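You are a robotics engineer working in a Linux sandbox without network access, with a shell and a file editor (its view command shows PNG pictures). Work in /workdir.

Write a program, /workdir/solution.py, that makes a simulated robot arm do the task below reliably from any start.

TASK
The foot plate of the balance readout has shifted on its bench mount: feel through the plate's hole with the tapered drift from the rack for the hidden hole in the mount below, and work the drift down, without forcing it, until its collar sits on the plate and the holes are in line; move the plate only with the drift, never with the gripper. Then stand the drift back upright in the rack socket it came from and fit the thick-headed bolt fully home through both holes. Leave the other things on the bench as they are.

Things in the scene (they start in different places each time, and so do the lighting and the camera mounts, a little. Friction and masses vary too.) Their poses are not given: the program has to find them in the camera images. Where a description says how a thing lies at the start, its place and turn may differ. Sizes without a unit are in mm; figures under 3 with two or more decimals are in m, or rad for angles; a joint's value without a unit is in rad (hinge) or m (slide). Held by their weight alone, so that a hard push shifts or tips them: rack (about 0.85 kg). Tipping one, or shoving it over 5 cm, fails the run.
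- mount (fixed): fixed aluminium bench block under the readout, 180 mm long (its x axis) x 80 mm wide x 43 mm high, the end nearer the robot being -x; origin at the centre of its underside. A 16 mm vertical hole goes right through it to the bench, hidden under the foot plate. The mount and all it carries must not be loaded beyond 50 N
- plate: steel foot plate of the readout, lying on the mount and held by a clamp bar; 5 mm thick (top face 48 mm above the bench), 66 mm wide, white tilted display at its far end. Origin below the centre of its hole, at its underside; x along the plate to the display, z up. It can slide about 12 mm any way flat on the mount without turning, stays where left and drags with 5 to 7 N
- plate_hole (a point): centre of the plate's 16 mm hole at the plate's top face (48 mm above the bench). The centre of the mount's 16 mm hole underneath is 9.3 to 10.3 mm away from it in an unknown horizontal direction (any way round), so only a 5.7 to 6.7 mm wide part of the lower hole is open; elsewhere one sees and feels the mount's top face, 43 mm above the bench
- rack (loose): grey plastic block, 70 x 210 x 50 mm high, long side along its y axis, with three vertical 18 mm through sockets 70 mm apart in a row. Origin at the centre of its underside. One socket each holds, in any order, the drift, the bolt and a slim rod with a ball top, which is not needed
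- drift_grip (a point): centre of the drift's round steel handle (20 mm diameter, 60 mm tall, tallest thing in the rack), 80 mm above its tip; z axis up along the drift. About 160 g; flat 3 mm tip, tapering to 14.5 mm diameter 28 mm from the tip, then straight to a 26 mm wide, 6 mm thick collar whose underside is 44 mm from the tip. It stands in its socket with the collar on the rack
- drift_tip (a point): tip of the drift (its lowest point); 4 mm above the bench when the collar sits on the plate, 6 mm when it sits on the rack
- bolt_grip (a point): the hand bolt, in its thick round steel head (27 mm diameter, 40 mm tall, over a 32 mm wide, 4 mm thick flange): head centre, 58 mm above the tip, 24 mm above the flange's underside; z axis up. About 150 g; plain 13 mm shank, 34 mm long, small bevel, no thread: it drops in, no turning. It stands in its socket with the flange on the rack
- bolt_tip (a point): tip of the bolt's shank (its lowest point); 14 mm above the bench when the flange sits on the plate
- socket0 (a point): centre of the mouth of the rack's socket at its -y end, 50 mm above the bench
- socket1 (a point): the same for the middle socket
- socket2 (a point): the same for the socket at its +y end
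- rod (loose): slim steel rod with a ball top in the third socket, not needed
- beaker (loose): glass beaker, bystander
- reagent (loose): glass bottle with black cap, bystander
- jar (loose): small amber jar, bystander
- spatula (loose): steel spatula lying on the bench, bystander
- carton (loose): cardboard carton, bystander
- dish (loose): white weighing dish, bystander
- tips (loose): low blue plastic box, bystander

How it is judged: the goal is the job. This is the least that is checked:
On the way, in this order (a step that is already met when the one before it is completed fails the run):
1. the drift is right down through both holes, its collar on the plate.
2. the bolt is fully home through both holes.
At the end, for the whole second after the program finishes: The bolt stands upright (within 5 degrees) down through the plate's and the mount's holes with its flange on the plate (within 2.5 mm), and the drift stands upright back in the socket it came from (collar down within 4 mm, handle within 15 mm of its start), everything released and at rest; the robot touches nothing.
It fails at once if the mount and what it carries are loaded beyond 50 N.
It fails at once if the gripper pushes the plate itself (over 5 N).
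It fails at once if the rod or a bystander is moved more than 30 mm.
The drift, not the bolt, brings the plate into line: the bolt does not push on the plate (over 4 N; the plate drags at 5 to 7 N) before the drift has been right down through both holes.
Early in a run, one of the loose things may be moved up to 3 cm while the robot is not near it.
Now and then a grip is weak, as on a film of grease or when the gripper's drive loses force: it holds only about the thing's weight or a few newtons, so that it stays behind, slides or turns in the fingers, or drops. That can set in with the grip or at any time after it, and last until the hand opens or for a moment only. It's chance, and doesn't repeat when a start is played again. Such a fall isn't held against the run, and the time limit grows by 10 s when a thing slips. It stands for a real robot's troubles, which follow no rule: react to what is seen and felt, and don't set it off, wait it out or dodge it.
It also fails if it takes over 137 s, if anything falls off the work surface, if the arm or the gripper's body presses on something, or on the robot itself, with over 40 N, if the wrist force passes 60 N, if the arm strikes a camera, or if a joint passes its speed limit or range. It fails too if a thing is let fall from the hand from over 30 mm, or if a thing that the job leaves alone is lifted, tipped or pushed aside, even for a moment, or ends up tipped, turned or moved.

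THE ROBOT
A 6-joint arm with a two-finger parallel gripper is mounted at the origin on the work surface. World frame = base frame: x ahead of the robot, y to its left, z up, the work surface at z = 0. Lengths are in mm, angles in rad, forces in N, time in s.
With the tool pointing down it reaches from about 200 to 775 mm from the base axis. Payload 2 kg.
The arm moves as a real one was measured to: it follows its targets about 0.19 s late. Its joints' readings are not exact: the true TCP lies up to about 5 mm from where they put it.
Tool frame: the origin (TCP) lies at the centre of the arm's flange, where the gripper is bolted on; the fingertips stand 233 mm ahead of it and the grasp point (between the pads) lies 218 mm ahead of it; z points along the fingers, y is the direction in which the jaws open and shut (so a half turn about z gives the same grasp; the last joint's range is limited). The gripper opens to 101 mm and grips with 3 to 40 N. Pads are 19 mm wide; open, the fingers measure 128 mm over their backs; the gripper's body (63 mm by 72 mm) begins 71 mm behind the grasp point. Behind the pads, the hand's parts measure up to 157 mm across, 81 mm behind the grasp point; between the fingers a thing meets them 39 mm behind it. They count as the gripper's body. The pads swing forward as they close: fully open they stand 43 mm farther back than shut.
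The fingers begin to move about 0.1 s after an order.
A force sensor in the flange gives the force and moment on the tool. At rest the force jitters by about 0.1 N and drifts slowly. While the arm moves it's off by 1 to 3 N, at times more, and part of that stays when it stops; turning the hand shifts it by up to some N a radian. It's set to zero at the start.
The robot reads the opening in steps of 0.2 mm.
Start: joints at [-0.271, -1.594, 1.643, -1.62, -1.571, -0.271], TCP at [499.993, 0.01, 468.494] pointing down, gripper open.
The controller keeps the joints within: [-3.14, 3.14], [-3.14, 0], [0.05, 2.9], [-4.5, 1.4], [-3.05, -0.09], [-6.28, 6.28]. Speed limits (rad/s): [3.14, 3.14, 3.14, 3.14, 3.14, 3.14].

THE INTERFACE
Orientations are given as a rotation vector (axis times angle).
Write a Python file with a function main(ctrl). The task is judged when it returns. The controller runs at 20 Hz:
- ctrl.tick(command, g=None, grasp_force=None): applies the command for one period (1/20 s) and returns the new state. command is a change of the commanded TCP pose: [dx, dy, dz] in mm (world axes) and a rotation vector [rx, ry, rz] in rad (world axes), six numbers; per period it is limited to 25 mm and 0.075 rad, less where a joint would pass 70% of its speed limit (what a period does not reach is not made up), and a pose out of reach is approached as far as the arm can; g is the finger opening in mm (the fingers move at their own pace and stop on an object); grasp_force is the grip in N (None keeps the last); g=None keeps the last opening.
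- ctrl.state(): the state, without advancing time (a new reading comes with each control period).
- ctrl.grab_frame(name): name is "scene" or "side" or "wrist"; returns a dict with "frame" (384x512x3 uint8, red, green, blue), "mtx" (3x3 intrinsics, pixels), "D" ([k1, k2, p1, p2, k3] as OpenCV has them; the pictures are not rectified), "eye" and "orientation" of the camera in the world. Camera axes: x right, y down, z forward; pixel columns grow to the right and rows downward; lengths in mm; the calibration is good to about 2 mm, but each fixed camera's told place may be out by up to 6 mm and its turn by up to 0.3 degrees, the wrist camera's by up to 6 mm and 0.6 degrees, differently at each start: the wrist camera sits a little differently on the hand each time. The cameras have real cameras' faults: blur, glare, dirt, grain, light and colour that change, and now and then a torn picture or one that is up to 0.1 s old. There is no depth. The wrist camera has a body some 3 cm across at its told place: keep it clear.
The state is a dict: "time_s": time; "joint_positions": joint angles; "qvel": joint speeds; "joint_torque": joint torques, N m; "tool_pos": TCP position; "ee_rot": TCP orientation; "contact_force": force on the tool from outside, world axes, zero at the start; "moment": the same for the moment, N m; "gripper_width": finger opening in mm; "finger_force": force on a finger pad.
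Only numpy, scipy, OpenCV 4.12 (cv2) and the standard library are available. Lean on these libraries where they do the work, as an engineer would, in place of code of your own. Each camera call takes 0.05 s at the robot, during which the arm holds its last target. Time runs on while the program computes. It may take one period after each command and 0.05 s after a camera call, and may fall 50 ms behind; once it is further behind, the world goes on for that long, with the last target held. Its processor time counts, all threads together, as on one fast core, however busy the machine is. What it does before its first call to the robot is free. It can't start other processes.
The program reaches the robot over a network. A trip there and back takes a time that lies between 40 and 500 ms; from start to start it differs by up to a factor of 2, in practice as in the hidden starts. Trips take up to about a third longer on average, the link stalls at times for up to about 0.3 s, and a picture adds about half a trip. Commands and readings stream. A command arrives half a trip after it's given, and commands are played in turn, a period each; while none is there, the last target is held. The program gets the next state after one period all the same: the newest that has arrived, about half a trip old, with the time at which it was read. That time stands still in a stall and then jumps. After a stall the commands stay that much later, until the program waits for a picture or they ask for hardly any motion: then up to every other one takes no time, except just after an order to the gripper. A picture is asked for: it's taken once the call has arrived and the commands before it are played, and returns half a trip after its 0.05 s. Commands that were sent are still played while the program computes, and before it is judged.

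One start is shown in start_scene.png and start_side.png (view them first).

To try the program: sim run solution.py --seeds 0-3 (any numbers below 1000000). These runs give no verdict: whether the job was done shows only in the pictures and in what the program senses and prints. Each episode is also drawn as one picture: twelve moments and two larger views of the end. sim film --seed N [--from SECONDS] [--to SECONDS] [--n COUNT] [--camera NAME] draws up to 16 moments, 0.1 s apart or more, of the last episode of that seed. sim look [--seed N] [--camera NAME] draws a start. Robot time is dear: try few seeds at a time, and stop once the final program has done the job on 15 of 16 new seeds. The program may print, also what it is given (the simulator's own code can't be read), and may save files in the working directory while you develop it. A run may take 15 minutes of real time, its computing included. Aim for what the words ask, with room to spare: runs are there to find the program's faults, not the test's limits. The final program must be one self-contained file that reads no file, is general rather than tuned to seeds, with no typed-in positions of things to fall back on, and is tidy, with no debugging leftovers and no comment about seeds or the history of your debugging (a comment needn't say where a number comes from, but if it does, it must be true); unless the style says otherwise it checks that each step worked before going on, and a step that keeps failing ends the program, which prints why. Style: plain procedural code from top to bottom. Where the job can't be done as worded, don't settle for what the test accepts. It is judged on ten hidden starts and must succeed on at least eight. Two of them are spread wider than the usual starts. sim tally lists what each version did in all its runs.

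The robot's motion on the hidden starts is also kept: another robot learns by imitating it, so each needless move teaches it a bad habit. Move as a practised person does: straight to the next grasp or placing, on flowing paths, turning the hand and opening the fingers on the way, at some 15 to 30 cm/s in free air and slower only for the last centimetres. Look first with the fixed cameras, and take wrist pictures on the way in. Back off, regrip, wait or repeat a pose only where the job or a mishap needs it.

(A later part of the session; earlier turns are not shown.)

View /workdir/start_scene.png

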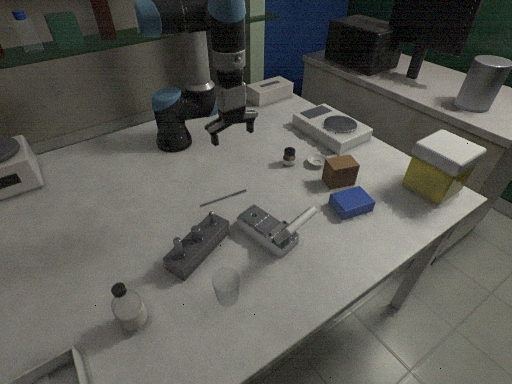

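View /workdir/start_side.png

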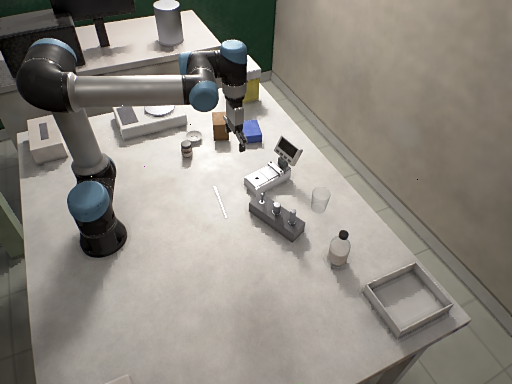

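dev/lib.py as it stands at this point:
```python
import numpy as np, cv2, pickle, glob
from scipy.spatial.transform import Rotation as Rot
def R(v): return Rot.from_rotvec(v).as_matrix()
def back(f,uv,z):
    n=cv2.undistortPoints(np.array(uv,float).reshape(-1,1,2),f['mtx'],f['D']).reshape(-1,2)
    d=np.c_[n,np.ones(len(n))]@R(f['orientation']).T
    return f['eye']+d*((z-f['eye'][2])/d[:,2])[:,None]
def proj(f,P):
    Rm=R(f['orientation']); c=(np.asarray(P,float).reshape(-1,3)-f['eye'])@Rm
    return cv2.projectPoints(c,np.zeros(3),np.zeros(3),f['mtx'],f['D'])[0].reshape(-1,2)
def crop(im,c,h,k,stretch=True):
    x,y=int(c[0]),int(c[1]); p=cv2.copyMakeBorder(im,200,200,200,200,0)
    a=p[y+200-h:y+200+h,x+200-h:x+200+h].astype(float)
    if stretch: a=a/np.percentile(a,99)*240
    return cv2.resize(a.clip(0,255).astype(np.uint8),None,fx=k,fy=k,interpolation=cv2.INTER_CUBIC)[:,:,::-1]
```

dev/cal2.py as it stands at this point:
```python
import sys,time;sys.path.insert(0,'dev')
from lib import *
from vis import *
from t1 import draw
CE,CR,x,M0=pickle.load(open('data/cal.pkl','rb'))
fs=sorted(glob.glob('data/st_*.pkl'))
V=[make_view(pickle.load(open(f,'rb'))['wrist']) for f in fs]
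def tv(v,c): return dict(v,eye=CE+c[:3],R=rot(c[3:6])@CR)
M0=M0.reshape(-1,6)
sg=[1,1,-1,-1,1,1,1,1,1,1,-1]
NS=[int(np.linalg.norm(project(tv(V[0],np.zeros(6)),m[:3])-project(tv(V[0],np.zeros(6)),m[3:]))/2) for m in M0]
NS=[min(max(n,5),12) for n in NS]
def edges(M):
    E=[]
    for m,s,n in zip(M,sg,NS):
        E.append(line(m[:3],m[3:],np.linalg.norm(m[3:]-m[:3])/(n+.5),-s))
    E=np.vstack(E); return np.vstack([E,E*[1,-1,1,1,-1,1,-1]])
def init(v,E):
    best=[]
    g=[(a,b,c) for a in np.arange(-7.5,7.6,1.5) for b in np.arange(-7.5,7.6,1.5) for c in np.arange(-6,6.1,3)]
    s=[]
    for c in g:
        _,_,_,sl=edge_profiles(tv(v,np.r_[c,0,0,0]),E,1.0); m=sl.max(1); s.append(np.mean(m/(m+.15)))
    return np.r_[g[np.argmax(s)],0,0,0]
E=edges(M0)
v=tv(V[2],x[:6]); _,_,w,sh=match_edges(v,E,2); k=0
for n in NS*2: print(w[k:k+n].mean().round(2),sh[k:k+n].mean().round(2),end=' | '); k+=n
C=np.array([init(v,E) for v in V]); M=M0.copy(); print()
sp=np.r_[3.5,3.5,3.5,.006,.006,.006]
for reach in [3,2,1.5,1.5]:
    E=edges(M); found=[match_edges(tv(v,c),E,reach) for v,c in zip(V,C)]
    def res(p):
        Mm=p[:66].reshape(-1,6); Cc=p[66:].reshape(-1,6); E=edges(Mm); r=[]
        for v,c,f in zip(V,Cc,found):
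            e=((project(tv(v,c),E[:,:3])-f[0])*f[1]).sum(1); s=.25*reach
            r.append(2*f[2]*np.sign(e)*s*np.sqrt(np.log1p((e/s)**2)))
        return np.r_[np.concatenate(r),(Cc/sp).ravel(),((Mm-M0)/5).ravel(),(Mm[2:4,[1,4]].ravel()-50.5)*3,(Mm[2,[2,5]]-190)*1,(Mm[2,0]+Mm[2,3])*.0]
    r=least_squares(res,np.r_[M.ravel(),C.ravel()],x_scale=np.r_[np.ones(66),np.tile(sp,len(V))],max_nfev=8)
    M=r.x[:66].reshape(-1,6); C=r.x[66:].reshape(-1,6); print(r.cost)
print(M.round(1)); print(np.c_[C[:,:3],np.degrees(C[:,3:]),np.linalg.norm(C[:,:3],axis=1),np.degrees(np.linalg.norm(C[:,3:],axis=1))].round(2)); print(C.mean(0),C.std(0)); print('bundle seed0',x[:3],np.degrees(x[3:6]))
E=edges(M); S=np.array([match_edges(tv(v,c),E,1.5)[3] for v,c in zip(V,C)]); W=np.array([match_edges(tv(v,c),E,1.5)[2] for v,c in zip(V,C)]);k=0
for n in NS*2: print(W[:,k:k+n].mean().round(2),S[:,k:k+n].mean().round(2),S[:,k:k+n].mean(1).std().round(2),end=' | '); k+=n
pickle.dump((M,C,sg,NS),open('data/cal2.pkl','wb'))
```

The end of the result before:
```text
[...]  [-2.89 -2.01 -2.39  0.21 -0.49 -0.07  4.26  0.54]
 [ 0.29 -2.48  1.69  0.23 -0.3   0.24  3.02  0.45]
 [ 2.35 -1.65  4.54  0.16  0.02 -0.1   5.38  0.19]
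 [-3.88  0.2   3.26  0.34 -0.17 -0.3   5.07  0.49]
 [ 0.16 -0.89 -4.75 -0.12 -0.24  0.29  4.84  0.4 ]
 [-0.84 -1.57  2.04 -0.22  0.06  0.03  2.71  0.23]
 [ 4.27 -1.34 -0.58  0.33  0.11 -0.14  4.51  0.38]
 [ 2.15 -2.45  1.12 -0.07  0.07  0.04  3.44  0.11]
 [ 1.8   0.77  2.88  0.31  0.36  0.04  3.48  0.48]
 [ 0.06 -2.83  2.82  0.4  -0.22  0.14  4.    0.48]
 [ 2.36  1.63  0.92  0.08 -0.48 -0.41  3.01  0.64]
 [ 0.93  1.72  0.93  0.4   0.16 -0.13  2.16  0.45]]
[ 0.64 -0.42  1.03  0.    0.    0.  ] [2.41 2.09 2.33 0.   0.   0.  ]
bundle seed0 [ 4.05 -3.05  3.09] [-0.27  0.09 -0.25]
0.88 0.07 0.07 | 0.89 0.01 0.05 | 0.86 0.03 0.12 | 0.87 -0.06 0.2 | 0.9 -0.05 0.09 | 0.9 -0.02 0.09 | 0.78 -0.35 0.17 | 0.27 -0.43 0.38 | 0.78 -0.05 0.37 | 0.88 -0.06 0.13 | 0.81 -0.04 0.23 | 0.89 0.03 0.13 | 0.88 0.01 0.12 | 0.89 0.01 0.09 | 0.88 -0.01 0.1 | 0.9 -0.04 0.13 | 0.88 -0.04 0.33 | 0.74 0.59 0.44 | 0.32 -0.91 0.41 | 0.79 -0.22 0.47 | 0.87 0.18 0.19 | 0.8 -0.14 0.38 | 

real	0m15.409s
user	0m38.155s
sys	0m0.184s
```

```bash
cd /workdir; python3 - <<'E'
s=open('dev/cal2.py').read()
s=s.replace("M0=M0.reshape(-1,6)\nsg=[1,1,-1,-1,1,1,1,1,1,1,-1]","M0=pickle.load(open('data/cal2.pkl','rb'))[0][[0,1,2,3,4,5,8,9,10]]\nsg=[1,1,-1,-1,1,1,1,1,-1]").replace(':66',':54').replace('66:','54:').replace('ones(66)','ones(54)').replace("open('data/cal2.pkl','wb')","open('data/cal3.pkl','wb')")
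open('dev/cal3.py','w').write(s)
E
python3 dev/cal3.py | tail -36
cat > dev/rec.py <<'E'

import pickle as _pk, types as _ty
_main=main
def main(ctrl):
    L={'t':[],'pics':[]}; cmd=[np.array(ctrl.state()['tool_pos'])]
    def tick(c,g=None,grasp_force=None):
        s=ctrl.tick(c,g,grasp_force); cmd[0]=cmd[0]+np.array(c[:3]); L['t'].append((cmd[0],g,s)); return s
    def grab(n):
        f=ctrl.grab_frame(n); L['pics'].append((n,len(L['t']),f,ctrl.state())); return f
    try: _main(_ty.SimpleNamespace(tick=tick,grab_frame=grab,state=ctrl.state))
    finally:
        k=int(L['pics'][0][2]['eye'][0]*1000); print('log',k); _pk.dump(L,open('data/run_%d.pkl'%k,'wb'))
E
cat > dev/exp1.py <<'E'
import numpy as np
def main(ctrl):
    cur=np.array(ctrl.state()['tool_pos']); ctrl.grab_frame('scene')
    def move(p,g=None,v=150,f=None):
        nonlocal cur
        p=np.array(p,float); d=p-cur; n=int(max(np.linalg.norm(d)/v,0.5)*20)+1; s0=cur.copy()
        for i in range(1,n+1):
            u=i/n; q=s0+d*(10*u**3-15*u**4+6*u**5); ctrl.tick(np.r_[q-cur,0,0,0],g,f); cur=q
    def wait(n,g=None,f=None):
        for i in range(n): s=ctrl.tick(np.zeros(6),g,f)
        return s
    def creep(d,v,lim,mx,f0=None):
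        nonlocal cur
        if f0 is None: f0=wait(14)['contact_force']
        d=np.array(d,float)
        for i in range(int(mx/v*20)):
            s=ctrl.tick(np.r_[d*v/20,0,0,0]); cur=cur+d*v/20
            if -(s['contact_force']-f0)@d>lim: break
        wait(16); return f0
    S=np.array([608.4-1,-109.4,0]); H=np.array([575.4-1,34.3,0])
    move(S+[-15,0,366],44); wait(5); ctrl.grab_frame('wrist')
    move(S+[0,0,304],v=80); wait(6); ctrl.grab_frame('wrist'); wait(25,10,40)
    move(S+[0,0,400],v=100); move(H+[-30,0,360]); wait(5); ctrl.grab_frame('wrist')
    move(H+[0,0,352]);wait(5); ctrl.grab_frame('wrist')
    move(H+[0,0,346]); f0=creep([0,0,-1],2,6,12); ctrl.grab_frame('wrist')
    move(cur+[0,0,2.5])
    c=cur.copy()
    creep([0,-1,0],2,2,9); move(c); creep([1,0,0],2,2,9); move(c);creep([-1,0,0],2,2,9); move(c); creep([0,1,0],2,2,9); move(c)
    wait(10); ctrl.grab_frame('wrist')
E
cat dev/exp1.py dev/rec.py > dev/_r.py; sim run dev/_r.py --seeds 0
cat > dev/show.py <<'E'
import sys;sys.path.insert(0,'dev')
from lib import *
np.set_printoptions(precision=2,suppress=True,linewidth=200,floatmode='fixed')
L=pickle.load(open('data/run_%s.pkl'%sys.argv[1],'rb')); a,b,k=map(float,sys.argv[2:5])
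for i,(c,g,s) in enumerate(L['t']):
    if a<=s['time_s']<=b and i%int(k)==0: print('%.2f'%s['time_s'],c,s['tool_pos'],s['contact_force'],s['moment'],'%.1f %.1f'%(s['gripper_width'],s['finger_force']))
E
python3 dev/show.py 1131432 4 60 4
```

```text
527.123833802893
354.6457049972253
289.1307012499428
272.20132129225493
[[  6.4  55.8 191.5   5.3  65.2 192.6]
 [  4.6  65.3 192.6   8.2  62.7 166. ]
 [  8.6  50.7 189.5  -7.4  50.7 189.3]
 [-10.1  50.5 190.8 -10.8  50.5 175.3]
 [  8.5  10.6 143.6   5.8  41.9 152.8]
 [  3.8  66.2 163.2   5.5  69.2 151.8]
 [ 14.7  25.7 129.9  13.2  31.  118.9]
 [ 12.9  33.6 108.9  14.2  33.9 105.7]
 [ 21.3   6.1  94.2  20.3  30.3  94.6]]
[[-1.3   1.35  0.63  0.06  0.25  0.31  1.98  0.4 ]
 [ 4.06 -1.25 -2.01  0.58  0.17  0.11  4.7   0.61]
 [ 1.64 -2.86  1.18 -0.24  0.35  0.27  3.51  0.5 ]
 [-1.96 -2.78  3.07 -0.07  0.41  0.09  4.58  0.42]
 [-2.63  4.16  3.65 -0.12 -0.01 -0.04  6.13  0.13]
 [ 0.7   2.96  0.69 -0.17  0.26  0.11  3.12  0.33]
 [ 3.19  2.43 -2.84 -0.26  0.02  0.11  4.91  0.28]
 [-3.24 -0.75  3.75 -0.04 -0.2  -0.11  5.02  0.23]
 [-3.38 -1.91 -2.27  0.26 -0.63 -0.08  4.5   0.68]
 [-0.48 -2.44  1.33  0.23 -0.22  0.27  2.81  0.42]
 [ 1.43 -1.64  3.46  0.14  0.31 -0.1   4.09  0.35]
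 [-4.64  0.21  2.91  0.33 -0.09 -0.29  5.48  0.45]
 [-0.31 -0.94 -4.58 -0.14 -0.37  0.28  4.69  0.49]
 [-1.64 -1.48  1.71 -0.25  0.15  0.1   2.79  0.3 ]
 [ 3.51 -1.3  -0.83  0.33  0.14 -0.13  3.83  0.38]
 [ 1.46 -2.46  0.76 -0.08  0.11  0.06  2.96  0.15]
 [ 1.52  0.91  3.89  0.31 -0.03  0.1   4.27  0.32]
 [-0.82 -2.82  2.34  0.41 -0.07  0.15  3.76  0.44]
 [ 1.68  1.68  0.57  0.05 -0.45 -0.35  2.44  0.57]
 [ 0.21  1.87  0.6   0.43  0.2  -0.08  1.98  0.48]]
[-0.05 -0.35  0.9   0.    0.    0.  ] [2.36 2.09 2.33 0.   0.   0.  ]
bundle seed0 [ 4.05 -3.05  3.09] [-0.27  0.09 -0.25]
0.88 0.07 0.11 | 0.89 0.01 0.13 | 0.85 0.03 0.13 | 0.87 -0.1 0.21 | 0.9 -0.07 0.21 | 0.9 -0.0 0.1 | 0.78 -0.07 0.46 | 0.88 -0.32 0.3 | 0.8 -0.01 0.21 | 0.89 0.07 0.13 | 0.88 0.01 0.15 | 0.88 0.0 0.12 | 0.88 -0.01 0.14 | 0.9 0.01 0.23 | 0.88 -0.07 0.36 | 0.78 -0.22 0.59 | 0.88 0.29 0.19 | 0.78 -0.18 0.28 | seed 0: ran (44.41 s)
  peaks (forces smoothed over 0.04 s; joint_speed as a share of its limit): {'wrist_N': 12.72, 'joint_speed': 0.15}
  printed:
    log 1131432
seed 0 drawn, picture: /workdir/pics/film_24_0.png
1 run
4.67 [ 607.40 -109.40  304.00] [ 607.40 -109.40  304.02] [-0.18  0.03 -0.71] [-0.02 -0.01  0.00] 44.0 0.0
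4.89 [ 607.40 -109.40  304.00] [ 607.40 -109.40  304.00] [-0.09  0.27 -0.73] [-0.00 -0.00 -0.00] 44.0 0.0
5.05 [ 607.40 -109.40  304.00] [ 607.40 -109.39  304.01] [-0.36  0.21 -0.43] [ 0.01  0.02 -0.00] 44.0 0.0
5.30 [ 607.40 -109.40  304.00] [ 607.40 -109.39  304.01] [-0.10  0.30 -0.74] [-0.02  0.01  0.01] 22.0 0.0
5.48 [ 607.40 -109.40  304.00] [ 607.43 -109.38  304.28] [-0.63  0.71  2.31] [ 0.06  0.04 -0.00] 18.5 35.4
5.69 [ 607.40 -109.40  304.00] [ 607.43 -109.39  304.27] [-0.75  0.57  2.26] [0.05 0.06 0.00] 18.5 35.4
5.88 [ 607.40 -109.40  304.11] [ 607.43 -109.38  304.27] [-0.71  0.50  2.36] [0.06 0.04 0.02] 18.5 35.4
6.08 [ 607.40 -109.40  313.94] [ 607.43 -109.39  304.27] [-0.62  0.71  2.18] [0.06 0.07 0.00] 18.5 35.4
6.27 [ 607.40 -109.40  343.06] [ 607.43 -109.39  304.27] [-0.61  0.43  2.23] [0.06 0.06 0.01] 18.5 35.4
6.51 [ 607.40 -109.40  377.42] [ 607.38 -109.39  304.50] [-1.07  0.17 -2.45] [-0.01  0.04  0.01] 18.5 35.2
6.68 [ 607.40 -109.40  397.45] [ 607.39 -109.40  311.53] [ 0.32  0.57 -2.80] [0.01 0.01 0.01] 18.5 35.1
6.90 [ 607.34 -109.27  399.96] [ 607.61 -109.49  338.24] [-0.77 -0.14 -0.26] [ 0.01 -0.01  0.01] 18.5 35.1
7.10 [602.30 -97.76 396.76] [ 607.71 -109.52  370.54] [-0.37  0.91 -1.19] [ 0.02  0.02 -0.00] 18.5 35.1
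7.29 [586.40 -61.51 386.67] [ 607.55 -109.46  391.66] [-0.75 -0.31 -2.06] [-0.04  0.02 -0.00] 18.5 35.1
7.50 [565.40 -13.59 373.33] [ 607.36 -109.27  398.70] [ 0.40 -0.18 -2.09] [-0.03 -0.02 -0.02] 18.5 35.1
7.69 [549.50  22.66 363.24] [ 604.59 -103.01  397.84] [ 0.11 -0.15 -1.69] [-0.15 -0.07  0.00] 18.5 35.1
7.91 [544.46  34.17 360.04] [591.96 -73.39 389.81] [ 0.33  0.73 -1.31] [-0.11 -0.06 -0.00] 18.5 35.1
8.09 [544.40  34.30 360.00] [574.73 -33.23 378.79] [-0.44  0.82 -1.37] [ 0.01  0.00 -0.02] 18.5 35.1
8.97 [545.75  34.30 359.64] [544.40  34.27 359.85] [-0.43 -0.04 -2.01] [ 0.01  0.01 -0.00] 18.5 35.1
9.22 [561.94  34.30 355.32] [544.38  34.31 359.83] [-0.45 -0.21 -2.13] [-0.01  0.01  0.02] 18.5 35.1
9.43 [574.20  34.30 352.05] [544.38  34.31 359.84] [-0.41 -0.02 -2.03] [0.01 0.02 0.01] 18.5 35.1
9.62 [574.40  34.30 352.00] [546.06  34.32 359.46] [-0.49 -0.28 -1.69] [-0.02  0.09 -0.01] 18.5 35.1
10.56 [574.40  34.30 351.73] [574.37  34.31 351.83] [-0.37  0.43 -1.77] [ 0.01  0.01 -0.00] 18.5 35.1
10.77 [574.40  34.30 348.49] [574.39  34.31 351.83] [-0.24  0.44 -1.72] [-0.00  0.01  0.00] 18.5 35.1
10.95 [574.40  34.30 346.04] [574.39  34.31 351.83] [-0.22  0.37 -1.82] [ 0.01  0.04 -0.00] 18.5 35.1
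11.17 [574.40  34.30 346.00] [574.39  34.31 351.21] [-0.86  0.21 -2.15] [0.00 0.01 0.01] 18.5 35.1
11.38 [574.40  34.30 346.00] [574.39  34.31 348.19] [-0.99 -0.14 -2.25] [-0.00  0.04  0.02] 18.5 35.1
11.54 [574.40  34.30 346.00] [574.38  34.31 346.37] [-0.41  0.31 -2.43] [0.02 0.03 0.00] 18.5 35.1
11.76 [574.40  34.30 345.90] [574.38  34.31 345.88] [-0.40  0.43 -2.02] [0.00 0.01 0.02] 18.5 35.1
11.97 [574.40  34.30 345.50] [574.39  34.31 345.84] [-0.28  0.56 -2.13] [ 0.02  0.01 -0.01] 18.5 35.1
12.18 [574.40  34.30 345.10] [574.38  34.31 345.84] [-0.20  0.23 -2.14] [0.02 0.01 0.00] 18.5 35.1
12.36 [574.40  34.30 344.70] [574.38  34.31 345.75] [-0.17  0.44 -2.22] [0.01 0.00 0.00] 18.5 35.1
12.57 [574.40  34.30 344.30] [574.38  34.31 345.40] [-0.05  0.71 -2.16] [ 0.01 -0.00 -0.00] 18.5 35.1
12.76 [574.40  34.30 343.90] [574.38  34.31 345.02] [-0.03  0.63 -1.82] [ 0.03 -0.02  0.02] 18.5 35.1
12.90 [574.40  34.30 343.50] [574.39  34.31 344.75] [ 0.14  0.70 -1.86] [ 0.02 -0.01 -0.01] 18.5 35.1
13.14 [574.40  34.30 343.10] [574.39  34.31 344.27] [ 0.38  0.28 -1.73] [ 0.02 -0.02  0.01] 18.5 35.1
13.36 [574.40  34.30 342.70] [574.38  34.31 343.81] [-0.27  0.17 -1.81] [-0.00  0.01 -0.01] 18.5 35.1
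13.55 [574.40  34.30 342.30] [574.39  34.30 343.43] [-0.59  0.46 -1.81] [ 0.01  0.02 -0.00] 18.5 35.1
13.78 [574.40  34.30 341.90] [574.38  34.31 342.98] [-0.33  0.11 -1.87] [0.01 0.02 0.00] 18.5 35.1
13.94 [574.40  34.30 341.50] [574.38  34.31 342.61] [-0.82  0.33 -1.76] [0.02 0.01 0.01] 18.5 35.1
14.18 [574.40  34.30 341.10] [574.38  34.31 342.12] [-0.74  0.63 -1.69] [ 0.02  0.03 -0.01] 18.5 35.1
14.36 [574.40  34.30 340.70] [574.38  34.31 341.78] [-0.78  0.36 -1.80] [0.02 0.01 0.00] 18.5 35.1
14.57 [574.40  34.30 340.30] [574.39  34.31 341.37] [-0.71 -0.01 -1.49] [0.02 0.01 0.02] 18.5 35.1
14.72 [574.40  34.30 339.90] [574.39  34.31 341.08] [-0.62  0.07 -1.87] [0.00 0.02 0.02] 18.5 35.1
14.97 [574.40  34.30 339.50] [574.40  34.31 340.80] [-1.13  0.19  2.19] [ 0.08  0.25 -0.01] 18.5 35.5
15.12 [574.40  34.30 339.10] [574.39  34.33 340.67] [-1.68  0.38  4.22] [0.09 0.37 0.02] 18.5 35.8
15.35 [574.40  34.30 339.10] [574.40  34.32 340.51] [-1.91  0.05  6.84] [0.12 0.53 0.01] 18.5 36.0
15.57 [574.40  34.30 339.10] [574.41  34.34 340.31] [-2.37  0.17  9.59] [0.16 0.72 0.01] 18.5 36.4
15.78 [574.40  34.30 339.10] [574.42  34.34 340.16] [-2.47  0.54 11.71] [0.20 0.86 0.01] 18.5 36.6
15.97 [574.40  34.30 339.10] [574.41  34.35 340.13] [-2.72  0.82 12.25] [0.21 0.90 0.01] 18.5 36.7
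16.89 [574.40  34.30 339.74] [574.42  34.33 340.12] [-2.53  0.54 12.17] [ 0.21  0.86 -0.02] 18.5 36.7
17.08 [574.40  34.30 341.28] [574.42  34.34 340.12] [-2.51  0.66 12.36] [ 0.21  0.88 -0.01] 18.5 36.7
17.24 [574.40  34.30 341.60] [574.41  34.34 340.13] [-2.47  0.70 12.18] [0.21 0.87 0.01] 18.5 36.7
17.49 [574.40  34.30 341.60] [574.38  34.33 340.45] [-1.87 -0.38  5.54] [ 0.05  0.56 -0.01] 18.5 36.2
17.66 [574.40  34.30 341.60] [574.39  34.30 340.95] [-1.01 -0.47 -1.76] [-0.07  0.02 -0.00] 18.5 35.3
17.89 [574.40  34.30 341.60] [574.38  34.31 341.34] [-0.96  0.33 -2.76] [-0.01  0.04  0.01] 18.5 35.2
18.09 [574.40  34.00 341.60] [574.38  34.31 341.42] [-0.94  0.01 -2.50] [0.00 0.02 0.01] 18.5 35.2
18.27 [574.40  33.60 341.60] [574.39  34.30 341.43] [-0.87  0.13 -2.78] [-0.01  0.02  0.01] 18.5 35.2
18.49 [574.40  33.20 341.60] [574.39  34.25 341.43] [-0.66  0.10 -2.53] [-0.01  0.03  0.01] 18.5 35.2
18.68 [574.40  32.80 341.60] [574.38  34.08 341.43] [-0.62  0.21 -2.53] [-0.01  0.03 -0.00] 18.5 35.2
18.82 [574.40  32.40 341.60] [574.38  33.81 341.43] [-0.86  0.47 -2.63] [0.01 0.02 0.00] 18.5 35.2
19.07 [574.40  32.00 341.60] [574.38  33.30 341.43] [-0.35 -0.27 -2.66] [-0.01  0.02 -0.01] 18.5 35.2
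19.24 [574.40  31.60 341.60] [574.38  32.99 341.42] [-0.48  0.32 -2.46] [0.01 0.00 0.00] 18.5 35.2
19.47 [574.40  31.20 341.60] [574.38  32.51 341.44] [-0.56  0.08 -2.63] [-0.01  0.02 -0.01] 18.5 35.2
19.69 [574.40  30.80 341.60] [574.38  32.05 341.44] [ 0.02  0.39 -2.17] [0.00 0.00 0.00] 18.5 35.2
19.82 [574.40  30.40 341.60] [574.38  31.78 341.42] [-0.26  0.39 -2.22] [ 0.01  0.01 -0.00] 18.5 35.2
20.06 [574.40  30.00 341.60] [574.38  31.30 341.42] [ 0.06  0.61 -1.95] [0.00 0.01 0.01] 18.5 35.2
20.28 [574.40  29.60 341.60] [574.38  30.87 341.44] [-0.36  0.41 -2.02] [0.01 0.01 0.01] 18.5 35.2
20.49 [574.40  29.20 341.60] [574.38  30.48 341.43] [-0.04  0.33 -2.32] [ 0.01 -0.02  0.00] 18.5 35.2
20.69 [574.40  28.80 341.60] [574.38  30.11 341.42] [ 0.51  0.38 -2.08] [ 0.03 -0.01 -0.01] 18.5 35.2
20.88 [574.40  28.40 341.60] [574.38  29.67 341.43] [-0.02  0.35 -1.91] [ 0.02  0.01 -0.01] 18.5 35.2
21.08 [574.40  28.00 341.60] [574.38  29.26 341.42] [-0.06  0.28 -2.08] [0.02 0.00 0.01] 18.5 35.2
21.24 [574.40  27.60 341.60] [574.38  28.94 341.43] [-0.14  0.44 -1.74] [0.03 0.00 0.01] 18.5 35.2
21.48 [574.40  27.20 341.60] [574.38  28.54 341.43] [-0.31  0.93 -1.72] [0.05 0.01 0.01] 18.5 35.2
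21.69 [574.40  26.80 341.60] [574.38  28.11 341.43] [-0.21  1.80 -2.03] [ 0.34 -0.02 -0.00] 18.5 35.1
21.88 [574.40  26.50 341.60] [574.37  27.81 341.42] [-0.11  2.42 -2.21] [ 0.68 -0.02  0.01] 18.5 35.2
22.08 [574.40  26.50 341.60] [574.37  27.47 341.41] [-0.14  3.62 -1.59] [ 1.07 -0.00 -0.02] 18.5 35.2
22.15 [574.40  26.50 341.60] [574.37  27.37 341.41] [-0.34  4.06 -1.87] [ 1.19 -0.00 -0.00] 18.5 35.3
22.48 [574.40  26.50 341.60] [574.36  26.94 341.41] [-0.13  5.20 -1.50] [ 1.70 -0.01  0.02] 18.5 35.4
22.69 [574.40  26.55 341.60] [574.36  26.91 341.42] [-0.14  5.45 -1.67] [ 1.76 -0.00  0.01] 18.5 35.4
22.89 [574.40  29.74 341.60] [574.36  26.90 341.41] [ 0.03  5.53 -1.49] [1.75 0.01 0.00] 18.5 35.4
23.07 [574.40  33.95 341.60] [574.36  26.89 341.42] [-0.28  5.38 -1.65] [ 1.76 -0.01  0.02] 18.5 35.4
23.25 [574.40  34.30 341.60] [574.37  27.05 341.41] [-0.12  5.12 -1.62] [ 1.62 -0.00 -0.02] 18.5 35.4
23.44 [574.40  34.30 341.60] [574.38  28.59 341.43] [-0.41  0.88 -2.06] [-0.02 -0.01  0.02] 18.5 35.2
23.69 [574.40  34.30 341.60] [574.38  33.14 341.44] [-1.26 -0.62 -1.57] [ 0.01  0.02 -0.01] 18.5 35.2
23.85 [574.40  34.30 341.60] [574.38  34.08 341.44] [-0.32 -0.25 -2.27] [-0.01  0.01  0.01] 18.5 35.2
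24.06 [574.80  34.30 341.60] [574.38  34.29 341.44] [-0.41 -0.37 -2.62] [-0.01  0.01  0.01] 18.5 35.2
24.06 [575.20  34.30 341.60] [574.38  34.29 341.44] [-0.41 -0.37 -2.62] [-0.01  0.01  0.01] 18.5 35.2
24.49 [575.60  34.30 341.60] [574.38  34.31 341.44] [-0.14 -0.33 -2.48] [-0.02  0.01  0.01] 18.5 35.2
24.65 [576.00  34.30 341.60] [574.48  34.31 341.44] [-0.65 -0.31 -2.23] [-0.02  0.03 -0.02] 18.5 35.2
24.87 [576.40  34.30 341.60] [575.07  34.30 341.43] [-0.76 -0.13 -2.48] [-0.03  0.03  0.01] 18.5 35.2
25.07 [576.80  34.30 341.60] [575.47  34.31 341.43] [-0.63 -0.21 -2.45] [0.00 0.01 0.01] 18.5 35.2
25.29 [577.20  34.30 341.60] [575.89  34.30 341.42] [-0.61 -0.10 -2.27] [-0.02  0.02  0.01] 18.5 35.2
25.48 [577.60  34.30 341.60] [576.31  34.30 341.44] [-0.40  0.16 -2.49] [0.01 0.02 0.01] 18.5 35.2
25.69 [578.00  34.30 341.60] [576.67  34.30 341.44] [-0.68 -0.02 -1.82] [-0.00  0.03  0.02] 18.5 35.2
25.87 [578.40  34.30 341.60] [577.07  34.31 341.43] [-0.77  0.06 -1.74] [0.01 0.03 0.00] 18.5 35.2
26.04 [578.80  34.30 341.60] [577.44  34.30 341.43] [-0.58 -0.06 -1.18] [0.01 0.02 0.01] 18.5 35.2
26.28 [579.20  34.30 341.60] [577.91  34.31 341.43] [-0.71  0.02 -1.83] [-0.01  0.02  0.01] 18.5 35.2
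26.46 [579.60  34.30 341.60] [578.29  34.31 341.44] [-0.88 -0.31 -1.72] [-0.01  0.03  0.00] 18.5 35.2
26.67 [580.00  34.30 341.60] [578.74  34.31 341.43] [-0.88 -0.33 -2.04] [-0.03  0.04  0.01] 18.5 35.2
26.89 [580.40  34.30 341.60] [579.19  34.31 341.43] [-0.94 -0.45 -2.07] [-0.03  0.03 -0.00] 18.5 35.2
26.92 [580.80  34.30 341.60] [579.24  34.31 341.43] [-0.88 -0.64 -2.15] [-0.02  0.02  0.01] 18.5 35.2
27.29 [581.20  34.30 341.60] [579.95  34.31 341.43] [-0.31 -0.16 -2.40] [-0.03 -0.01  0.01] 18.5 35.2
27.48 [581.60  34.30 341.60] [580.18  34.31 341.42] [-0.58 -0.04 -2.05] [0.01 0.03 0.01] 18.5 35.2
27.65 [582.00  34.30 341.60] [580.60  34.31 341.42] [-0.82  0.04 -2.19] [-0.02  0.12  0.01] 18.5 35.2
27.89 [582.40  34.30 341.60] [581.07  34.32 341.38] [-1.81  0.07 -1.82] [0.01 0.41 0.02] 18.5 35.3
28.03 [582.60  34.30 341.60] [581.32  34.32 341.36] [-2.44  0.18 -1.22] [ 0.00  0.63 -0.00] 18.5 35.3
28.27 [582.60  34.30 341.60] [581.82  34.32 341.33] [-3.39  0.24 -1.53] [-0.01  0.98  0.02] 18.5 35.3
28.42 [582.60  34.30 341.60] [582.10  34.31 341.30] [-3.87  0.30 -0.62] [-0.00  1.16  0.01] 18.5 35.3
28.68 [582.60  34.30 341.60] [582.39  34.32 341.28] [-3.81  0.16 -0.59] [-0.00  1.37  0.02] 18.5 35.4
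28.88 [582.23  34.30 341.60] [582.42  34.34 341.28] [-3.81  0.11 -0.60] [-0.01  1.40  0.00] 18.5 35.4
29.06 [577.80  34.30 341.60] [582.42  34.32 341.28] [-4.02  0.43 -0.50] [-0.01  1.38  0.00] 18.5 35.4
29.26 [574.45  34.30 341.60] [582.42  34.32 341.27] [-4.05  0.47 -0.74] [-0.00  1.39  0.00] 18.5 35.4
29.43 [574.40  34.30 341.60] [582.20  34.29 341.29] [-3.30  0.07 -0.77] [-0.04  1.17  0.00] 18.5 35.3
29.69 [574.40  34.30 341.60] [578.14  34.30 341.42] [ 0.32  0.16 -2.90] [ 0.01 -0.02 -0.01] 18.5 35.2
29.88 [574.40  34.30 341.60] [575.15  34.31 341.45] [-0.35  0.86 -2.09] [0.05 0.03 0.00] 18.5 35.2
30.05 [574.30  34.30 341.60] [574.52  34.31 341.44] [-0.12  0.84 -2.03] [0.02 0.01 0.01] 18.5 35.2
30.15 [573.90  34.30 341.60] [574.43  34.31 341.45] [-0.27  0.48 -1.74] [ 0.02 -0.00 -0.00] 18.5 35.2
30.48 [573.50  34.30 341.60] [574.38  34.31 341.43] [-0.16  0.63 -2.00] [ 0.01 -0.01  0.01] 18.5 35.2
30.68 [573.10  34.30 341.60] [574.33  34.30 341.43] [-0.16  0.59 -1.67] [ 0.02 -0.02  0.01] 18.5 35.2
30.88 [572.70  34.30 341.60] [573.93  34.31 341.42] [-0.20  0.49 -1.29] [ 0.01 -0.01  0.01] 18.5 35.2
31.08 [572.30  34.30 341.60] [573.49  34.31 341.44] [-0.16  0.29 -1.59] [0.03 0.01 0.02] 18.5 35.2
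31.27 [571.90  34.30 341.60] [573.15  34.31 341.43] [ 0.31  0.29 -1.88] [ 0.01 -0.02 -0.01] 18.5 35.2
31.47 [571.50  34.30 341.60] [572.76  34.31 341.43] [-0.10  0.51 -1.70] [ 0.02  0.00 -0.02] 18.5 35.2
31.67 [571.10  34.30 341.60] [572.37  34.31 341.43] [-0.02  0.23 -1.72] [0.00 0.02 0.00] 18.5 35.2
31.82 [570.70  34.30 341.60] [572.07  34.30 341.43] [ 0.19  0.25 -1.46] [ 0.01 -0.00  0.00] 18.5 35.2
32.08 [570.30  34.30 341.60] [571.54  34.31 341.42] [ 0.35  0.33 -1.76] [ 0.01 -0.02  0.00] 18.5 35.2
32.29 [569.90  34.30 341.60] [571.22  34.30 341.43] [ 0.18  0.23 -1.67] [ 0.02 -0.03 -0.01] 18.5 35.2
32.48 [569.50  34.30 341.60] [570.75  34.31 341.44] [-0.09  0.46 -1.81] [ 0.03  0.01 -0.01] 18.5 35.2
32.69 [569.10  34.30 341.60] [570.29  34.31 341.42] [-0.34 -0.10 -1.57] [-0.02  0.00 -0.01] 18.5 35.2
32.88 [568.70  34.30 341.60] [569.90  34.30 341.43] [-0.34 -0.03 -1.42] [0.01 0.03 0.02] 18.5 35.2
33.05 [568.30  34.30 341.60] [569.58  34.31 341.44] [-0.50  0.19 -1.15] [0.01 0.02 0.01] 18.5 35.2
33.28 [567.90  34.30 341.60] [569.12  34.31 341.43] [-0.36  0.27 -1.46] [ 0.01  0.01 -0.01] 18.5 35.2
33.47 [567.50  34.30 341.60] [568.76  34.31 341.44] [-0.09  0.23 -1.17] [ 0.02 -0.09  0.01] 18.5 35.3
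33.64 [567.10  34.30 341.60] [568.44  34.31 341.48] [ 0.61  0.50 -1.77] [ 0.03 -0.25 -0.00] 18.5 35.3
33.84 [566.70  34.30 341.60] [568.06  34.30 341.53] [ 1.29  0.33 -1.69] [ 0.05 -0.50 -0.03] 18.5 35.3
34.09 [566.30  34.30 341.60] [567.60  34.30 341.59] [ 1.91  0.39 -1.62] [ 0.07 -0.79  0.01] 18.5 35.3
34.27 [566.30  34.30 341.60] [567.28  34.31 341.63] [ 2.51  0.37 -1.63] [ 0.06 -1.01  0.01] 18.5 35.3
34.48 [566.30  34.30 341.60] [566.92  34.30 341.68] [ 3.11  0.26 -1.64] [ 0.08 -1.23  0.02] 18.5 35.3
34.65 [566.30  34.30 341.60] [566.62  34.30 341.73] [ 3.71  0.28 -1.18] [ 0.07 -1.43 -0.00] 18.5 35.3
34.84 [566.30  34.30 341.60] [566.49  34.31 341.74] [ 3.82  0.43 -1.37] [ 0.10 -1.50 -0.01] 18.5 35.3
35.07 [568.38  34.30 341.60] [566.48  34.30 341.76] [ 3.87  0.38 -1.26] [ 0.09 -1.52  0.00] 18.5 35.3
35.27 [573.36  34.30 341.60] [566.47  34.29 341.76] [ 3.79  0.46 -1.42] [ 0.11 -1.51 -0.01] 18.5 35.3
35.45 [574.40  34.30 341.60] [566.48  34.30 341.76] [ 3.79  0.48 -1.27] [ 0.09 -1.52 -0.01] 18.5 35.3
35.67 [574.40  34.30 341.60] [567.85  34.34 341.66] [ 1.24  0.21 -1.28] [ 0.08 -0.42 -0.00] 18.5 35.3
35.88 [574.40  34.30 341.60] [572.03  34.30 341.44] [-1.14 -0.26 -1.53] [-0.00  0.00 -0.00] 18.5 35.3
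36.06 [574.40  34.30 341.60] [573.93  34.30 341.42] [-0.31  0.20 -1.07] [ 0.00 -0.01  0.01] 18.5 35.3
36.27 [574.40  34.60 341.60] [574.33  34.31 341.42] [-0.25  0.23 -1.02] [ 0.01 -0.00  0.01] 18.5 35.3
36.40 [574.40  35.00 341.60] [574.37  34.31 341.43] [-0.06  0.28 -1.28] [ 0.03 -0.00 -0.01] 18.5 35.3
36.68 [574.40  35.40 341.60] [574.38  34.33 341.42] [-0.36  0.21 -1.30] [0.01 0.02 0.01] 18.5 35.3
36.86 [574.40  35.80 341.60] [574.38  34.57 341.44] [-0.26  0.15 -1.04] [0.02 0.01 0.01] 18.5 35.3
37.03 [574.40  36.20 341.60] [574.38  34.91 341.44] [ 0.08  0.14 -1.72] [0.00 0.01 0.01] 18.5 35.3
37.26 [574.40  36.60 341.60] [574.38  35.33 341.43] [ 0.06 -0.14 -0.99] [0.01 0.00 0.01] 18.5 35.3
37.49 [574.40  37.00 341.60] [574.38  35.75 341.43] [-0.00 -0.60 -1.34] [-0.01 -0.01  0.01] 18.5 35.3
37.68 [574.40  37.40 341.60] [574.38  36.10 341.43] [-0.18 -0.56 -1.39] [-0.02  0.00 -0.00] 18.5 35.3
37.89 [574.40  37.80 341.60] [574.38  36.54 341.43] [-0.00 -0.49 -1.13] [ 0.00 -0.00 -0.01] 18.5 35.3
38.08 [574.40  38.20 341.60] [574.38  36.92 341.44] [-0.42 -0.07 -1.49] [-0.01 -0.01 -0.00] 18.5 35.3
38.28 [574.40  38.60 341.60] [574.38  37.40 341.44] [ 0.35 -0.53 -1.97] [-0.02 -0.03  0.00] 18.5 35.3
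38.45 [574.40  39.00 341.60] [574.38  37.69 341.43] [ 0.30 -0.51 -1.80] [-0.01 -0.02 -0.01] 18.5 35.3
38.69 [574.40  39.40 341.60] [574.38  38.17 341.43] [ 0.27 -0.22 -2.07] [-0.02 -0.01 -0.01] 18.5 35.3
38.89 [574.40  39.80 341.60] [574.38  38.57 341.43] [ 0.41 -0.51 -1.97] [-0.02 -0.02 -0.02] 18.5 35.3
39.08 [574.40  40.20 341.60] [574.38  38.91 341.44] [ 0.30  0.23 -1.89] [ 0.01 -0.01 -0.00] 18.5 35.3
39.28 [574.40  40.60 341.60] [574.38  39.36 341.43] [-0.18  0.15 -1.92] [ 0.02 -0.01  0.01] 18.5 35.3
39.49 [574.40  41.00 341.60] [574.39  39.80 341.44] [-0.06  0.28 -2.02] [0.02 0.00 0.00] 18.5 35.3
39.66 [574.40  41.40 341.60] [574.38  40.12 341.44] [-0.11  0.52 -1.77] [-0.05 -0.01 -0.01] 18.5 35.2
39.89 [574.40  41.80 341.60] [574.39  40.48 341.44] [-0.11 -0.22 -1.50] [-0.32 -0.02  0.00] 18.5 35.2
40.05 [574.40  42.20 341.60] [574.39  40.73 341.46] [-0.13 -0.67 -1.82] [-0.57 -0.03  0.01] 18.5 35.2
40.27 [574.40  42.60 341.60] [574.40  41.08 341.49] [-0.17 -2.00 -1.76] [-0.95 -0.04  0.02] 18.5 35.3
40.48 [574.40  42.60 341.60] [574.41  41.47 341.50] [-0.10 -3.04 -1.45] [-1.38 -0.03  0.01] 18.5 35.4
40.67 [574.40  42.60 341.60] [574.41  41.75 341.52] [-0.15 -3.52 -1.59] [-1.71 -0.02 -0.01] 18.5 35.5
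40.87 [574.40  42.60 341.60] [574.42  42.02 341.52] [-0.40 -3.85 -1.60] [-1.98 -0.04  0.01] 18.5 35.6
41.08 [574.40  42.60 341.60] [574.42  42.13 341.54] [-0.47 -4.32 -1.43] [-2.02 -0.03  0.03] 18.5 35.6
41.29 [574.40  40.47 341.60] [574.42  42.13 341.54] [-0.35 -4.35 -1.39] [-2.04 -0.03  0.01] 18.5 35.6
41.48 [574.40  35.37 341.60] [574.42  42.13 341.53] [-0.17 -3.98 -1.46] [-2.07 -0.04  0.01] 18.5 35.6
41.65 [574.40  34.30 341.60] [574.43  42.09 341.54] [-0.36 -4.23 -1.54] [-2.01 -0.04  0.01] 18.5 35.6
41.88 [574.40  34.30 341.60] [574.40  40.35 341.50] [ 0.07  0.68 -1.55] [-0.02 -0.04 -0.01] 18.5 35.4
42.02 [574.40  34.30 341.60] [574.39  37.21 341.44] [-0.24  0.46 -2.61] [ 0.00  0.00 -0.01] 18.5 35.3
```

```bash
cd /workdir; python3 -c "
import sys;sys.path.insert(0,'dev')
from lib import *
L=pickle.load(open('data/run_1131432.pkl','rb'))
ims=[crop(p[2]['frame'],[266,195],50,5) for p in L['pics'][1:]]
cv2.imwrite('m.png',np.vstack([np.hstack(ims[:3]),np.hstack(ims[3:])]))
"
```

View /workdir/m.png

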